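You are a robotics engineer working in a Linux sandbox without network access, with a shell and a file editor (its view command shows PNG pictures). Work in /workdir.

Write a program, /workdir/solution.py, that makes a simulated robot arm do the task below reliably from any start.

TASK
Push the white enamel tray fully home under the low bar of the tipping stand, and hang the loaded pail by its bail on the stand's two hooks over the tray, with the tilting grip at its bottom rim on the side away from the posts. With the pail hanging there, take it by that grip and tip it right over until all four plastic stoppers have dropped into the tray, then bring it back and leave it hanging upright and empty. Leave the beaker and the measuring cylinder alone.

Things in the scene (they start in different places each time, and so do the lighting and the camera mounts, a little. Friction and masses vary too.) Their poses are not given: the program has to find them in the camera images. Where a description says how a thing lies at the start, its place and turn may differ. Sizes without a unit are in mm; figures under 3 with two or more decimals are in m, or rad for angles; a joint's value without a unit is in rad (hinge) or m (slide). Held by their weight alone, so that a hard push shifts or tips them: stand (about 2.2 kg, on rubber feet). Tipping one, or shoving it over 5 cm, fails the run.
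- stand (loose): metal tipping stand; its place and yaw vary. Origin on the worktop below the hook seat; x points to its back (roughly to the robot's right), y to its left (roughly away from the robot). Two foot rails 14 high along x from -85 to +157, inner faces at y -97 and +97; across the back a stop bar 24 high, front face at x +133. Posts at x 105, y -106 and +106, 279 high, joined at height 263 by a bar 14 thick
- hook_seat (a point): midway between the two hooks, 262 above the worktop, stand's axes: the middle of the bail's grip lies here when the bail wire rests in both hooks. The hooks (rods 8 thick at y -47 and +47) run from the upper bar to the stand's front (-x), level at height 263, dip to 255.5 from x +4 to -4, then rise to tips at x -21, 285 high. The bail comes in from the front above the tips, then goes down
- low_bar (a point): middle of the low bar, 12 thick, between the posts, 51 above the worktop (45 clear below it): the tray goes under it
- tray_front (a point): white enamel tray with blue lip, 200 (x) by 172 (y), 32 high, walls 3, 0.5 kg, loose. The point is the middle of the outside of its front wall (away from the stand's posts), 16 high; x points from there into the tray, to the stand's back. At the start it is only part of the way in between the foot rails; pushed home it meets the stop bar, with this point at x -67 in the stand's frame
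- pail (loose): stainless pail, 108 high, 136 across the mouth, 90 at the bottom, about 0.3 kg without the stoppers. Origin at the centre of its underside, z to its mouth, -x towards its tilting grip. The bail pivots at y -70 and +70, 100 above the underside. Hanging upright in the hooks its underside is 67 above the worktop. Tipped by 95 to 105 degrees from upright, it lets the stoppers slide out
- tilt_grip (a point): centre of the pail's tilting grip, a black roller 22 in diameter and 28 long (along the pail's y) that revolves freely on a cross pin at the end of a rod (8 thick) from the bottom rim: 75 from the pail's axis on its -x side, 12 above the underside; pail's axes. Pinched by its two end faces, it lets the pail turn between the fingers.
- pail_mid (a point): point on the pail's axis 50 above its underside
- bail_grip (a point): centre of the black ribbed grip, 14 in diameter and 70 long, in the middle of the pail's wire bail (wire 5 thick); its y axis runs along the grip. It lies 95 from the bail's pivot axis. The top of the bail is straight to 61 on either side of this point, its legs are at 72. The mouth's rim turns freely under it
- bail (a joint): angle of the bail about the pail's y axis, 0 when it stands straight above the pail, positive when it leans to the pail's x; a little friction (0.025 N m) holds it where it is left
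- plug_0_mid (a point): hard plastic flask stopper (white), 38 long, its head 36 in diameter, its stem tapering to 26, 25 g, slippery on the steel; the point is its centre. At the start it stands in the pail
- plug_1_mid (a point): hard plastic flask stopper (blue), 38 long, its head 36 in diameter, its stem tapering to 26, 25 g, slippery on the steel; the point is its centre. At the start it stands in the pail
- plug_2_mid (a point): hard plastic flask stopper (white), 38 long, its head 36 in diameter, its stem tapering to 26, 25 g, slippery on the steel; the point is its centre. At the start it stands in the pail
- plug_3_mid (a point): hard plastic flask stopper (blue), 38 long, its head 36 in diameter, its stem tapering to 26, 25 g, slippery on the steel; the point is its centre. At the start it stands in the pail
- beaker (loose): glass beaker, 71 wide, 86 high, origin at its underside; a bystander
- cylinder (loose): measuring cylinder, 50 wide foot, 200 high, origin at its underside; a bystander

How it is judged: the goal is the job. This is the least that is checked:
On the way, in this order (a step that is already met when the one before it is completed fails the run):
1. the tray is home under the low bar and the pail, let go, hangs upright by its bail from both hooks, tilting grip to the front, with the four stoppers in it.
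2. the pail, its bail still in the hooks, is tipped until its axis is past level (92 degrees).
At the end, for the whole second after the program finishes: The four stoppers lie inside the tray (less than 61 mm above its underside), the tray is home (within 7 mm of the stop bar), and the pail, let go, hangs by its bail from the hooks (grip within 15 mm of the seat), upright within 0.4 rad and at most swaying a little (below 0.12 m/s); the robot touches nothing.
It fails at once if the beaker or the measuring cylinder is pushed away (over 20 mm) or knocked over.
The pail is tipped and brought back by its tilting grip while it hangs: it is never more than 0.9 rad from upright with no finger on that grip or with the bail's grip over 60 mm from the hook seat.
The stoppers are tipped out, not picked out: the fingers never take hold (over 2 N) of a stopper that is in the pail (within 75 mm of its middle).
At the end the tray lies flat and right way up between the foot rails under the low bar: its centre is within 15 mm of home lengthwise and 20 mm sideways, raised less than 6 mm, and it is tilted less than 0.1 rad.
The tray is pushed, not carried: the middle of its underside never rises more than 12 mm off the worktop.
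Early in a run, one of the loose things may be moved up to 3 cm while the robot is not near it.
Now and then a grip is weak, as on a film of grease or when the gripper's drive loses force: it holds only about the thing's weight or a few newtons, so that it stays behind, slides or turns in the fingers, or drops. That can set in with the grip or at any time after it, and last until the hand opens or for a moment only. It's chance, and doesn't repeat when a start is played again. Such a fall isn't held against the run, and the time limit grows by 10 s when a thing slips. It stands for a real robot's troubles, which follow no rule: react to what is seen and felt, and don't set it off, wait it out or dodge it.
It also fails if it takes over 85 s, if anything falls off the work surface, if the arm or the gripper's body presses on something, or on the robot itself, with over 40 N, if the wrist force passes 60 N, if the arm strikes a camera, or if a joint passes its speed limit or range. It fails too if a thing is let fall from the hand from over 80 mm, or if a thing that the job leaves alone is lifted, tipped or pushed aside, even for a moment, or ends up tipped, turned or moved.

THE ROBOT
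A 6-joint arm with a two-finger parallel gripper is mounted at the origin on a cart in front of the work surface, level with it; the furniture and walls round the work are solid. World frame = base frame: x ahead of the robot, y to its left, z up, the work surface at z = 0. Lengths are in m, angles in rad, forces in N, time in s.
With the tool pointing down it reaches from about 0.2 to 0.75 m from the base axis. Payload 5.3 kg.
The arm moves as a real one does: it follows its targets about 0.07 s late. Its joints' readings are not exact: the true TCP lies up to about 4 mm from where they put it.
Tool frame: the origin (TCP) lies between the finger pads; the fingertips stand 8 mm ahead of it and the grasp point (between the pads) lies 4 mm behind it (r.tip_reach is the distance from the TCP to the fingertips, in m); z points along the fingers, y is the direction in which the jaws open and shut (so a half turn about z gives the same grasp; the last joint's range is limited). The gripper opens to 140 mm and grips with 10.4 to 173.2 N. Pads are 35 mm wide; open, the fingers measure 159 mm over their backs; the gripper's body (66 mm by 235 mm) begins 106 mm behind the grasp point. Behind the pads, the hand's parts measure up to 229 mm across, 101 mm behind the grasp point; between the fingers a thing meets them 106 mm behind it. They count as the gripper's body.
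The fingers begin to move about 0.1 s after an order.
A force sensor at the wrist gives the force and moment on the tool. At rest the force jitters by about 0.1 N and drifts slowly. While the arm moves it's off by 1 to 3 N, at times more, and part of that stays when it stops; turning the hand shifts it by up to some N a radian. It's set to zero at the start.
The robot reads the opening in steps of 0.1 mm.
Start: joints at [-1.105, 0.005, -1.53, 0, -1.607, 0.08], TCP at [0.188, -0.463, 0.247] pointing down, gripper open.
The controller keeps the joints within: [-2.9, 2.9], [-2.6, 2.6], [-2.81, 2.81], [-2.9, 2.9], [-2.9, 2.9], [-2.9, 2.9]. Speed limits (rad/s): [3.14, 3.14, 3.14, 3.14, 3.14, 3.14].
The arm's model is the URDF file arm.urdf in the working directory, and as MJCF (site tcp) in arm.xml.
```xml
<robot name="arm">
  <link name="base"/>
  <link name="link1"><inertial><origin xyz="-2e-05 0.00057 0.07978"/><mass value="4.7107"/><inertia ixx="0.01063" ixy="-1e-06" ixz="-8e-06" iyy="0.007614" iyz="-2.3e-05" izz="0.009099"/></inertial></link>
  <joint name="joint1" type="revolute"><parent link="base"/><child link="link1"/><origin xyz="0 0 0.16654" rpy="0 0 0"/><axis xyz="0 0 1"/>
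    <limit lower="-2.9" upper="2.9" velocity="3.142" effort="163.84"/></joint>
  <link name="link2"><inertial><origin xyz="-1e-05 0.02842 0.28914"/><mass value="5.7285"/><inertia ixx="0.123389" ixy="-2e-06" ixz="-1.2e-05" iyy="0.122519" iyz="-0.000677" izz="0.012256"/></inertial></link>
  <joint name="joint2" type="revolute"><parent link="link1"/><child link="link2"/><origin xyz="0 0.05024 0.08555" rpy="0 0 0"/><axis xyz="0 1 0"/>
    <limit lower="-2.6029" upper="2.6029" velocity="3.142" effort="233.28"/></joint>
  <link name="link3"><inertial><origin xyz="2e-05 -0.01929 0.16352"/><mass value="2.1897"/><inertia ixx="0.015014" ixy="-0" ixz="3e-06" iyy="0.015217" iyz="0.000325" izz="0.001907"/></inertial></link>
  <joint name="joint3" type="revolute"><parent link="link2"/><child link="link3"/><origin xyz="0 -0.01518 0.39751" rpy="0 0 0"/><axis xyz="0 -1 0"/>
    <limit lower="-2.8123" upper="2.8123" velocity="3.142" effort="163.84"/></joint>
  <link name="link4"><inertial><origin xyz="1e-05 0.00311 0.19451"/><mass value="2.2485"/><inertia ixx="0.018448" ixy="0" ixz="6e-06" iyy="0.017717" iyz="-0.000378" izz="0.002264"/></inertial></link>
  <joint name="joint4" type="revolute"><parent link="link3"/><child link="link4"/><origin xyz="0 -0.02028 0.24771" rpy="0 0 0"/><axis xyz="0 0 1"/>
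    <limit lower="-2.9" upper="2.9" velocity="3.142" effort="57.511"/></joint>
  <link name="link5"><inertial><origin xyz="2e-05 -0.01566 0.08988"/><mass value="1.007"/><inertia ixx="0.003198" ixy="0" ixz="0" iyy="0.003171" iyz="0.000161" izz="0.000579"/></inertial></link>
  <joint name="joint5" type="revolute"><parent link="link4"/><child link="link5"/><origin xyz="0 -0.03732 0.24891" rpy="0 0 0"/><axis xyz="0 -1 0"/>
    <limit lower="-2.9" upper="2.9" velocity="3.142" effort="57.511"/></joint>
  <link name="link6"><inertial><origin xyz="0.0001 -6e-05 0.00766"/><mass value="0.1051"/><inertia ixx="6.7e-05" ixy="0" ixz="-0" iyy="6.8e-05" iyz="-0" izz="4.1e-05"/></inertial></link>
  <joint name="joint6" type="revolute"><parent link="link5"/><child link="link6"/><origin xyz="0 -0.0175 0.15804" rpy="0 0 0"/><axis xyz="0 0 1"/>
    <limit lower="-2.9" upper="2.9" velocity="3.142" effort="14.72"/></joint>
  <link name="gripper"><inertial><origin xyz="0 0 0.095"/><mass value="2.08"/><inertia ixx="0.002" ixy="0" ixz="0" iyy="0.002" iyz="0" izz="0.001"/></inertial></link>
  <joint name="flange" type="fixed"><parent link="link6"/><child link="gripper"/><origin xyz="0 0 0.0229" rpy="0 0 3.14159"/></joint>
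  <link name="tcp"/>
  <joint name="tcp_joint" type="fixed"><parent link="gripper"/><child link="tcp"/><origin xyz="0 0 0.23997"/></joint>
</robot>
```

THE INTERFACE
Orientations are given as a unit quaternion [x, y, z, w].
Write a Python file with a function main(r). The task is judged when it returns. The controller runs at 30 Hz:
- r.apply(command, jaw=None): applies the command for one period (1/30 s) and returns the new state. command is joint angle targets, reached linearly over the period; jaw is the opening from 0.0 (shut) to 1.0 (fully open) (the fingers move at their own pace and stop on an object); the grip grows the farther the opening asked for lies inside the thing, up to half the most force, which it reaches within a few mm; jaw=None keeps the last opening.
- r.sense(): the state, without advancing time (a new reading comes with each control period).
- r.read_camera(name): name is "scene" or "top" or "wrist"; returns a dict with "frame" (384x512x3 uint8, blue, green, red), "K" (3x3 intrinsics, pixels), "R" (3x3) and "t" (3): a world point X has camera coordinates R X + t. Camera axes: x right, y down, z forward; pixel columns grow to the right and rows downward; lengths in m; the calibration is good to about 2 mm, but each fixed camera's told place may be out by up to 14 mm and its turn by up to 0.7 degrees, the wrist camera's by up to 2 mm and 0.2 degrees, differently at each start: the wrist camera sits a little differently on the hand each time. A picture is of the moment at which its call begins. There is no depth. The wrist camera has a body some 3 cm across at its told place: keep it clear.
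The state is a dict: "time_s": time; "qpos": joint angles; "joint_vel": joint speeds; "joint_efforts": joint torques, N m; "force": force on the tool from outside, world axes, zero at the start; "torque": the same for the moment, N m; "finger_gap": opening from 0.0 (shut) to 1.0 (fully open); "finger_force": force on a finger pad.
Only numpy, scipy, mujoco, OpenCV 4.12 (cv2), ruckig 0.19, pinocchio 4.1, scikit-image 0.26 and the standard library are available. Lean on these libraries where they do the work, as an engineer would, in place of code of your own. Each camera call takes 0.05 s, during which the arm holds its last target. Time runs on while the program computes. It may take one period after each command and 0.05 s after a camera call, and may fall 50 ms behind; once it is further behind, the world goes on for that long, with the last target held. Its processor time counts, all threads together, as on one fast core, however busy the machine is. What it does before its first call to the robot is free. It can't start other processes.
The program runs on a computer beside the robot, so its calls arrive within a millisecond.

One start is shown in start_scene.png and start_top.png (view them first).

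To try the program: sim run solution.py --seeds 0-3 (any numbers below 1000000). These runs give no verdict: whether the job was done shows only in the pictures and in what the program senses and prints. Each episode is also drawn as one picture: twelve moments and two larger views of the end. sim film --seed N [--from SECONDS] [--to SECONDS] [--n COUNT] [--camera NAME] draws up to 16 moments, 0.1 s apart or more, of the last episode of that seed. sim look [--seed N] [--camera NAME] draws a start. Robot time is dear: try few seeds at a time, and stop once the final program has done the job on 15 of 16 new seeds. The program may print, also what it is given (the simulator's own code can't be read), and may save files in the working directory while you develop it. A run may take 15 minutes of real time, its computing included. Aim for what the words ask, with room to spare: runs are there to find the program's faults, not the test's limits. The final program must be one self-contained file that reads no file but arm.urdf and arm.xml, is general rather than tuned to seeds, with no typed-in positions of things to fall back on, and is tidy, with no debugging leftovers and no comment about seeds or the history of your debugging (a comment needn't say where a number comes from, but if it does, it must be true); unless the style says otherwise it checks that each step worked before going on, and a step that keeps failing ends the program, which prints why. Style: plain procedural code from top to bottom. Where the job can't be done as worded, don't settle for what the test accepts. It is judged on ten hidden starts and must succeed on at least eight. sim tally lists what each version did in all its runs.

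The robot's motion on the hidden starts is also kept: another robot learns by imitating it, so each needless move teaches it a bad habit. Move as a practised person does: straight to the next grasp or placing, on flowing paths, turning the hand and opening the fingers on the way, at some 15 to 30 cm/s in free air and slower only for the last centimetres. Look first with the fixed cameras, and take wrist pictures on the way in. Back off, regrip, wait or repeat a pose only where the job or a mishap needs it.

```bash
cd /workdir; ls -la; cat arm.xml; sim --help; nproc
```

View /workdir/start_scene.png

View /workdir/start_top.png

```text
total 560
drwxr-xr-x  3 agent agent   4096 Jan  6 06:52 .
drwxr-xr-x 23 root  root    4096 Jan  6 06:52 ..
-rw-r--r--  1 agent agent   3051 Jan  1  1970 arm.urdf
-rw-r--r--  1 agent agent   2087 Jan  1  1970 arm.xml
drwxr-xr-x  2 agent agent   4096 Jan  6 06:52 pics
-rw-r--r--  1 agent agent 310505 Jan  1  1970 start_scene.png
-rw-r--r--  1 agent agent 241308 Jan  1  1970 start_top.png
<mujoco model="arm">
  <compiler angle="radian" eulerseq="XYZ"/>
  <worldbody>
    <body name="link1" pos="0 0 0.16654" euler="0 0 0">
      <joint name="joint1" axis="0 0 1" range="-2.9 2.9" armature="1.57"/>
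      <inertial pos="-2e-05 0.00057 0.07978" mass="4.7107" fullinertia="0.01063 0.007614 0.009099 -1e-06 -8e-06 -2.3e-05"/>
      <body name="link2" pos="0 0.05024 0.08555" euler="0 0 0">
        <joint name="joint2" axis="0 1 0" range="-2.6029 2.6029" armature="2.55"/>
        <inertial pos="-1e-05 0.02842 0.28914" mass="5.7285" fullinertia="0.123389 0.122519 0.012256 -2e-06 -1.2e-05 -0.000677"/>
        <body name="link3" pos="0 -0.01518 0.39751" euler="0 0 0">
          <joint name="joint3" axis="0 -1 0" range="-2.8123 2.8123" armature="1.23"/>
          <inertial pos="2e-05 -0.01929 0.16352" mass="2.1897" fullinertia="0.015014 0.015217 0.001907 -0 3e-06 0.000325"/>
          <body name="link4" pos="0 -0.02028 0.24771" euler="0 0 0">
            <joint name="joint4" axis="0 0 1" range="-2.9 2.9" armature="0.925"/>
            <inertial pos="1e-05 0.00311 0.19451" mass="2.2485" fullinertia="0.018448 0.017717 0.002264 0 6e-06 -0.000378"/>
            <body name="link5" pos="0 -0.03732 0.24891" euler="0 0 0">
              <joint name="joint5" axis="0 -1 0" range="-2.9 2.9" armature="0.309"/>
              <inertial pos="2e-05 -0.01566 0.08988" mass="1.007" fullinertia="0.003198 0.003171 0.000579 0 0 0.000161"/>
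              <body name="link6" pos="0 -0.0175 0.15804" euler="0 0 0">
                <joint name="joint6" axis="0 0 1" range="-2.9 2.9" armature="0.0973"/>
                <inertial pos="0.0001 -6e-05 0.00766" mass="0.1051" fullinertia="6.7e-05 6.8e-05 4.1e-05 0 -0 -0"/>
                <body name="gripper" pos="0 0 0.0229" euler="0 0 3.14159">
                  <inertial pos="0 0 0.095" mass="2.08" diaginertia="0.002 0.002 0.001"/>
                  <site name="tcp" pos="0 0 0.23997"/>
                </body>
              </body>
            </body>
          </body>
        </body>
      </body>
    </body>
  </worldbody>
</mujoco>usage: sim [-h] {run,look,film,tally} ...

positional arguments:
  {run,look,film,tally}

options:
  -h, --help            show this help message and exit
4
```

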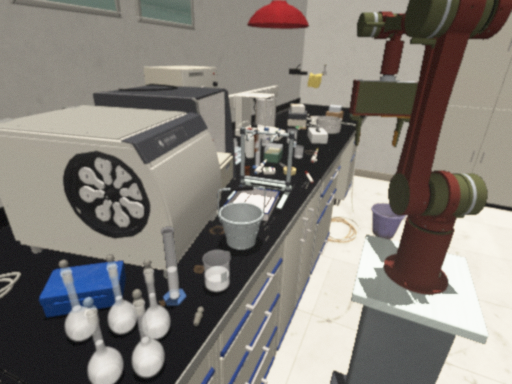

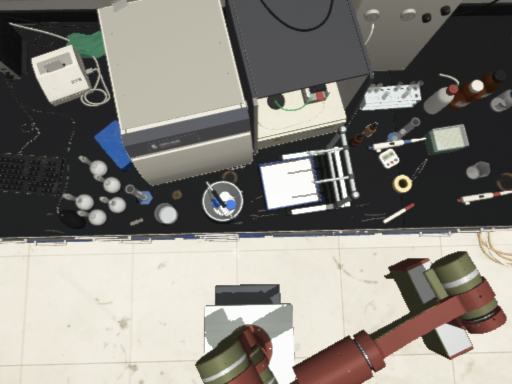

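```bash
cd /workdir; for c in run look film tally; do sim $c --help; done; ls pics; python3 -c "import sys;print(sys.version)"; which sim; python3 -c "import matplotlib"; pip list 2>/dev/null
```

```bash
cd /workdir; python3 -c "
import cv2
a=cv2.imread('start_top.png');print(a.shape)
cv2.imwrite('/tmp/a.png',cv2.resize(a[110:250,110:390],None,fx=5,fy=5,interpolation=cv2.INTER_CUBIC))
a=cv2.imread('start_scene.png')
cv2.imwrite('/tmp/b.png',cv2.resize(a[100:320,140:340],None,fx=5,fy=5,interpolation=cv2.INTER_CUBIC))"
```

View /tmp/a.png

View /tmp/b.png

```text
usage: sim run [-h] [--seeds SEEDS] [--film] program

positional arguments:
  program

options:
  -h, --help     show this help message and exit
  --seeds SEEDS
  --film
usage: sim look [-h] [--seed SEED] [--camera CAMERA]

options:
  -h, --help       show this help message and exit
  --seed SEED
  --camera CAMERA
usage: sim film [-h] [--seed SEED] [--from START] [--to STOP] [--n N]
                [--camera CAMERA]

options:
  -h, --help       show this help message and exit
  --seed SEED
  --from START
  --to STOP
  --n N
  --camera CAMERA
usage: sim tally [-h] [program]

positional arguments:
  program

options:
  -h, --help  show this help message and exit
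3.13.15 (main, Aug  5 2026, 12:25:43) [GCC 15.3.0]
/bin/sim
Traceback (most recent call last):
  File "<string>", line 1, in <module>
    import matplotlib
ModuleNotFoundError: No module named 'matplotlib'
```

```text
(384, 512, 3)
```

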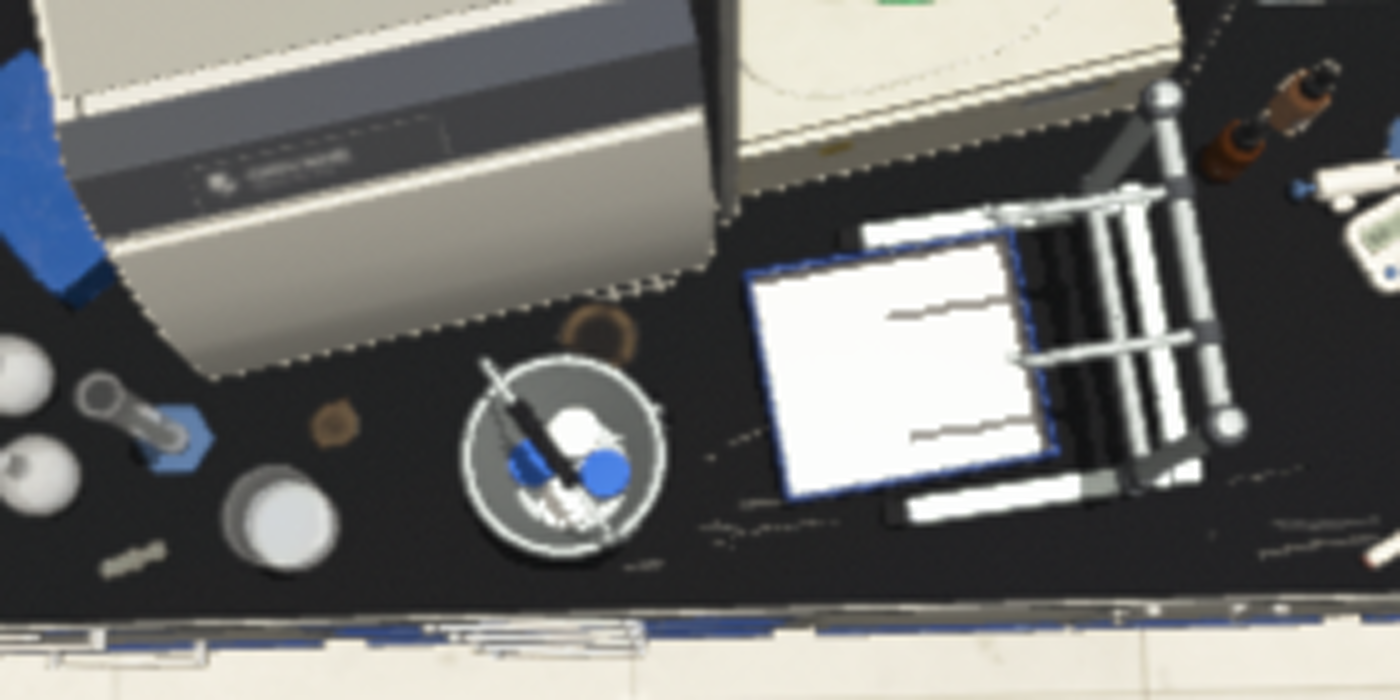

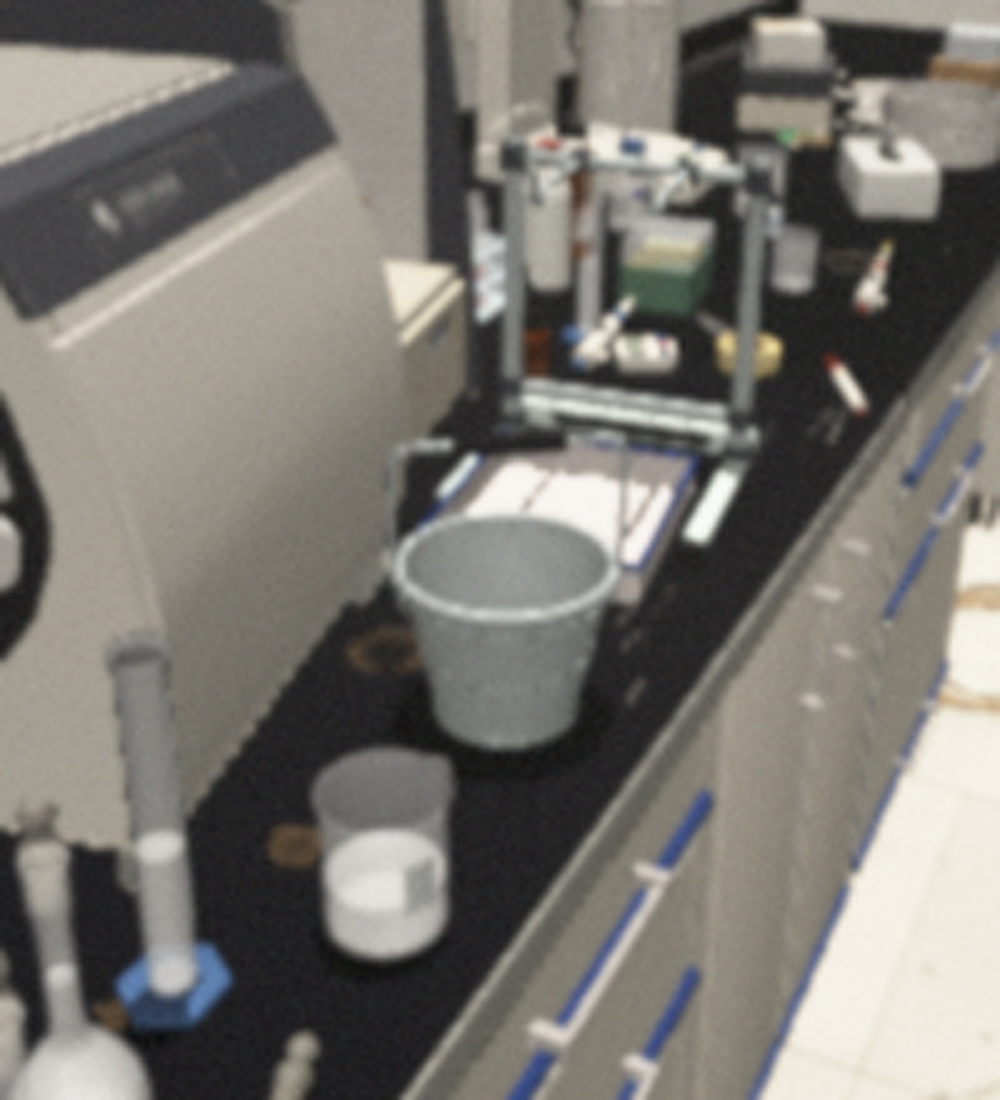

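```bash
cd /workdir; time sim look --seed 1; sim look --seed 1 --camera wrist;  sim look --seed 1 --camera top; ls -la pics
```

```text
picture: /workdir/pics/look_1.png
picture: /workdir/pics/look_2.png
picture: /workdir/pics/look_3.png
total 844
drwxr-xr-x 2 agent agent   4096 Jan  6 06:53 .
drwxr-xr-x 3 agent agent   4096 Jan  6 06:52 ..
-rw-r--r-- 1 agent agent 309700 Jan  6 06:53 look_1.png
-rw-r--r-- 1 agent agent 298663 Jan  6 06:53 look_2.png
-rw-r--r-- 1 agent agent 243139 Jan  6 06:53 look_3.png

real	0m6.279s
user	0m0.042s
sys	0m0.008s
```

```bash
cd /workdir; mkdir -p dev data; cat > dev/grab.py <<'E'
import pickle, os, numpy as np
def main(r):
    s=r.sense()
    d={n:r.read_camera(n) for n in ("scene","top","wrist")}
    d['s']=s
    print([a for a in dir(r) if not a.startswith('_')], r.tip_reach)
    for n in ("scene","top","wrist"):
        c=d[n]; print(n,np.round(c['K'],1).tolist(),np.round(c['R'],3).tolist(),np.round(-np.array(c['R']).T@c['t'],3))
    print(s)
    i=len([f for f in os.listdir('/workdir/data') if f.startswith('start')])
    import time
    pickle.dump(d,open('/workdir/data/start_%d.pkl'%time.time_ns(),'wb'))
E
time sim run dev/grab.py --seeds 0-1; ls data pics
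```

View /workdir/pics/look_2.png

```text
seed 0: ran (1.45 s)
  peaks (forces smoothed over 0.04 s; joint_speed as a share of its limit): {'wrist_N': 0.1, 'joint_speed': 0.0}
  printed:
    ['Unreachable', 'apply', 'read_camera', 'sense', 'tip_reach'] 0.008
    scene [[298.8, 0.0, 254.2], [0.0, 298.8, 188.9], [0.0, 0.0, 1.0]] [[-0.919, -0.393, -0.022], [-0.131, 0.358, -0.925], [0.371, -0.847, -0.38]] [0.133 0.799 0.533]
    top [[394.3, 0.0, 249.3], [0.0, 394.3, 191.5], [0.0, 0.0, 1.0]] [[-0.003, -1.0, 0.001], [-0.989, 0.003, -0.149], [0.149, -0.002, -0.989]] [0.339 0.009 1.47 ]
    wrist [[336.2, 0.0, 253.0], [0.0, 336.2, 191.7], [0.0, 0.0, 1.0]] [[-0.927, -0.375, 0.0], [-0.362, 0.895, 0.261], [-0.098, 0.242, -0.965]] [ 0.243 -0.532  0.444]
    {'time_s': 0.0, 'qpos': array([-1.10481160e+00,  5.59549514e-03, -1.53022640e+00,  1.70588617e-04,
           -1.60669841e+00,  8.01692669e-02]), 'joint_vel': array([ 0.00068996, -0.00082374, -0.00296865, -0.00096188, -0.00158719,
           -0.00037426]), 'joint_efforts': array([ 2.06153393e-02, -2.86152985e+01,  2.83612908e+01, -2.21885261e+00,
           -2.50929023e-02,  1.01942011e-02]), 'force': array([0., 0., 0.]), 'torque': array([-4.15993141e-05, -5.85315640e-04,  3.54063518e-04]), 'finger_force': 0.0, 'finger_gap': 0.9996436208125445}
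seed 1: ran (1.45 s)
  peaks (forces smoothed over 0.04 s; joint_speed as a share of its limit): {'wrist_N': 0.1, 'joint_speed': 0.0}
  printed:
    ['Unreachable', 'apply', 'read_camera', 'sense', 'tip_reach'] 0.008
    scene [[298.8, 0.0, 254.2], [0.0, 298.8, 188.9], [0.0, 0.0, 1.0]] [[-0.901, -0.435, -0.007], [-0.162, 0.349, -0.923], [0.404, -0.83, -0.385]] [0.152 0.82  0.528]
    top [[394.3, 0.0, 249.3], [0.0, 394.3, 191.5], [0.0, 0.0, 1.0]] [[-0.019, -1.0, -0.001], [-0.992, 0.019, -0.125], [0.125, -0.001, -0.992]] [0.329 0.002 1.459]
    wrist [[336.2, 0.0, 253.0], [0.0, 336.2, 191.7], [0.0, 0.0, 1.0]] [[-0.927, -0.375, 0.0], [-0.362, 0.895, 0.261], [-0.098, 0.242, -0.965]] [ 0.243 -0.532  0.444]
    {'time_s': 0.0, 'qpos': array([-1.10479739e+00,  5.60851840e-03, -1.53024622e+00,  1.56443597e-04,
           -1.60669440e+00,  8.02068545e-02]), 'joint_vel': array([-0.0007689 ,  0.00020465, -0.0026575 , -0.00017167,  0.00247237,
            0.00146649]), 'joint_efforts': array([ 2.61055905e-02, -2.86484980e+01,  2.83738214e+01, -2.21509272e+00,
            2.88419617e-03,  2.36438150e-02]), 'force': array([0., 0., 0.]), 'torque': array([0.00678414, 0.0045225 , 0.00255634]), 'finger_force': 0.0, 'finger_gap': 0.9996436208125445}
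2 run
data:
start_1799218394008739659.pkl
start_1799218396388847827.pkl

pics:
look_1.png
look_2.png
look_3.png

real	0m6.550s
user	0m0.058s
sys	0m0.004s
```

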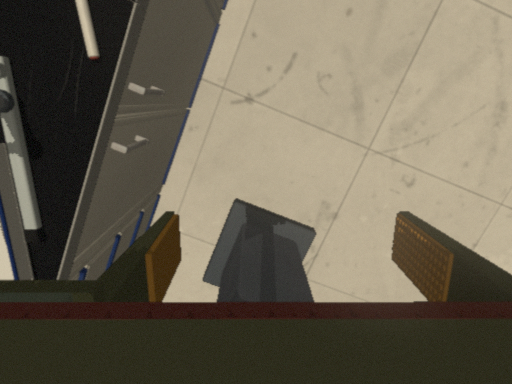

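```bash
cd /workdir; sim run dev/grab.py --seeds 2-11 | grep -c ran; cat > dev/common.py <<'E'
import pickle,glob,numpy as np,cv2
def starts(): return [pickle.load(open(f,'rb')) for f in sorted(glob.glob('/workdir/data/start_*.pkl'))]
def tile(ims,nc):
    while len(ims)%nc: ims.append(np.zeros_like(ims[0]))
    return np.vstack([np.hstack(ims[i:i+nc]) for i in range(0,len(ims),nc)])
E
cd dev; python3 -c "
from common import *
S=starts()
cv2.imwrite('/tmp/a.png',tile([cv2.resize(d['top']['frame'][110:250,110:390],None,fx=2.3,fy=2.3,interpolation=cv2.INTER_CUBIC) for d in S],3))
cv2.imwrite('/tmp/b.png',tile([cv2.resize(d['scene']['frame'][100:320,130:340],None,fx=2.3,fy=2.3,interpolation=cv2.INTER_CUBIC) for d in S],4))
"
```

View /tmp/a.png

View /tmp/b.png

```text
10
```

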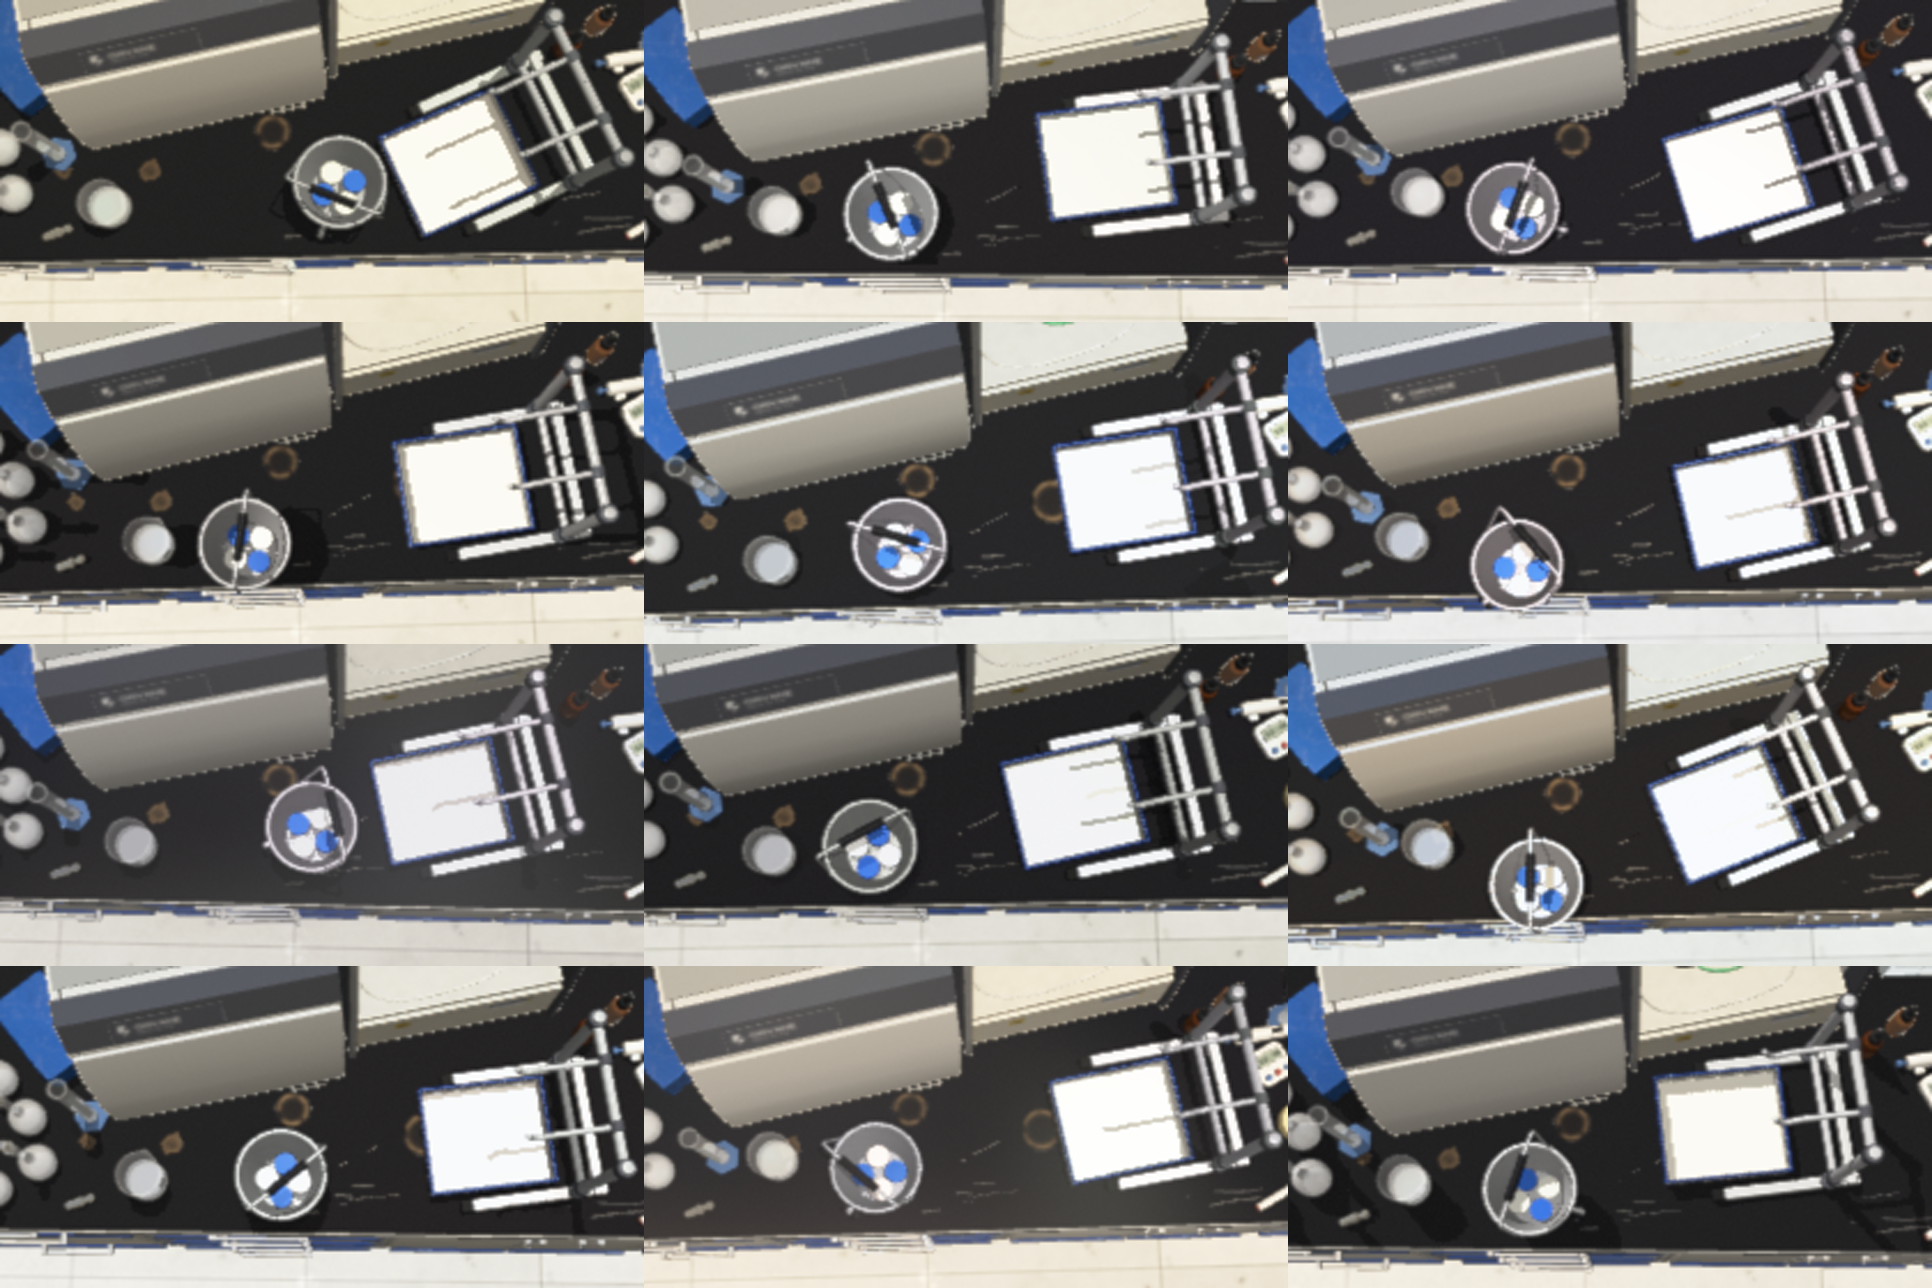

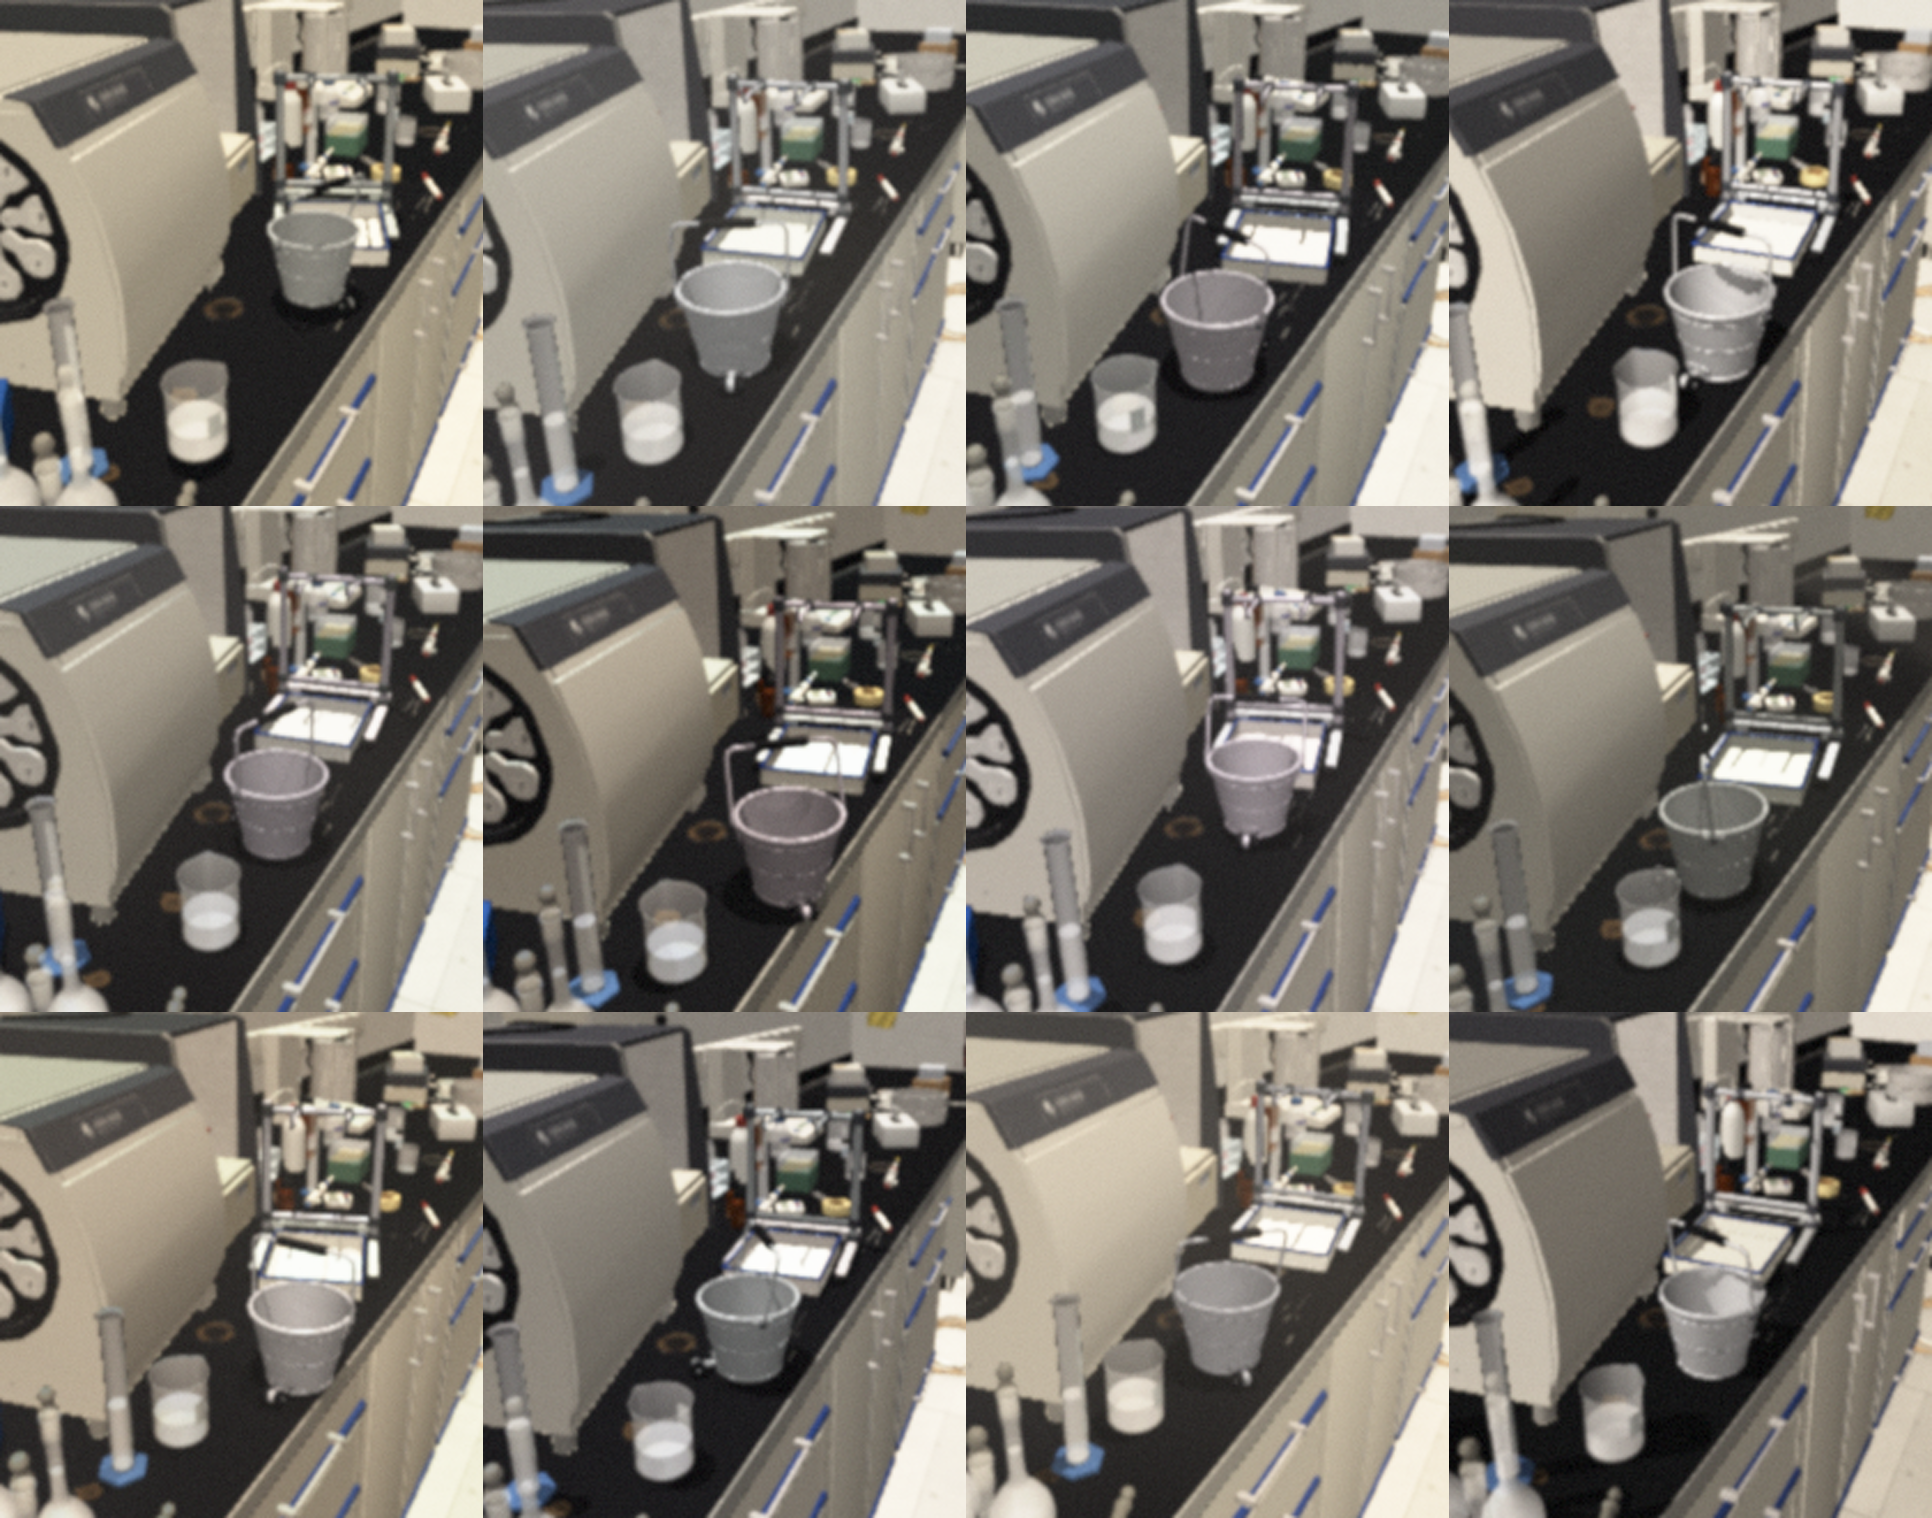

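```bash
cd /workdir/dev; python3 -c "
from common import *
import mujoco
S=starts()
m=mujoco.MjModel.from_xml_path('../arm.xml');d=mujoco.MjData(m)
np.set_printoptions(precision=4,suppress=True)
for s in S[:4]:
    d.qpos[:]=s['s']['qpos'];mujoco.mj_forward(m,d)
    R=d.site_xmat[0].reshape(3,3);p=d.site_xpos[0]
    c=s['wrist'];C=-c['R'].T@c['t']
    print(p,R.T@(C-p),'\n',c['R']@R)
print(R)
def rect(c,z,x0=0.35,x1=0.85,y0=-0.5,y1=0.5,res=0.0016):
    X,Y=np.meshgrid(np.arange(x1,x0,-res),np.arange(y1,y0,-res),indexing='ij')
    P=np.stack([X,Y,X*0+z],-1)@c['R'].T+c['t'];P=P@c['K'].T
    im=cv2.remap(c['frame'],(P[...,0]/P[...,2]).astype('f4'),(P[...,1]/P[...,2]).astype('f4'),cv2.INTER_CUBIC)
    for x in np.arange(0.4,0.85,0.1): cv2.line(im,(0,int((x1-x)/res)),(2000,int((x1-x)/res)),(0,0,255),1)
    for y in np.arange(-0.4,0.5,0.1): cv2.line(im,(int((y1-y)/res),0),(int((y1-y)/res),2000),(0,0,255) if abs(y)>.01 else (0,255,0),1)
    return im
cv2.imwrite('/tmp/a.png',tile([rect(s['top'],0) for s in S],3))
"
```

View /tmp/a.png

```text
[ 0.1881 -0.463   0.246 ] [ 0.0847 -0.0245 -0.1983] 
 [[-0.001   1.     -0.0002]
 [-0.9655 -0.001  -0.2604]
 [-0.2604 -0.      0.9655]]
[ 0.1881 -0.463   0.246 ] [ 0.0847 -0.0245 -0.1983] 
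 [[-0.001   1.     -0.0003]
 [-0.9655 -0.001  -0.2604]
 [-0.2604 -0.      0.9655]]
[ 0.1881 -0.463   0.246 ] [ 0.0847 -0.0245 -0.1983] 
 [[-0.001   1.     -0.0003]
 [-0.9655 -0.001  -0.2604]
 [-0.2604 -0.      0.9655]]
[ 0.1881 -0.463   0.246 ] [ 0.0847 -0.0245 -0.1983] 
 [[-0.001   1.     -0.0003]
 [-0.9655 -0.001  -0.2604]
 [-0.2604 -0.      0.9655]]
[[ 0.3763 -0.9265 -0.0003]
 [-0.9265 -0.3763  0.0009]
 [-0.001  -0.0001 -1.    ]]
```

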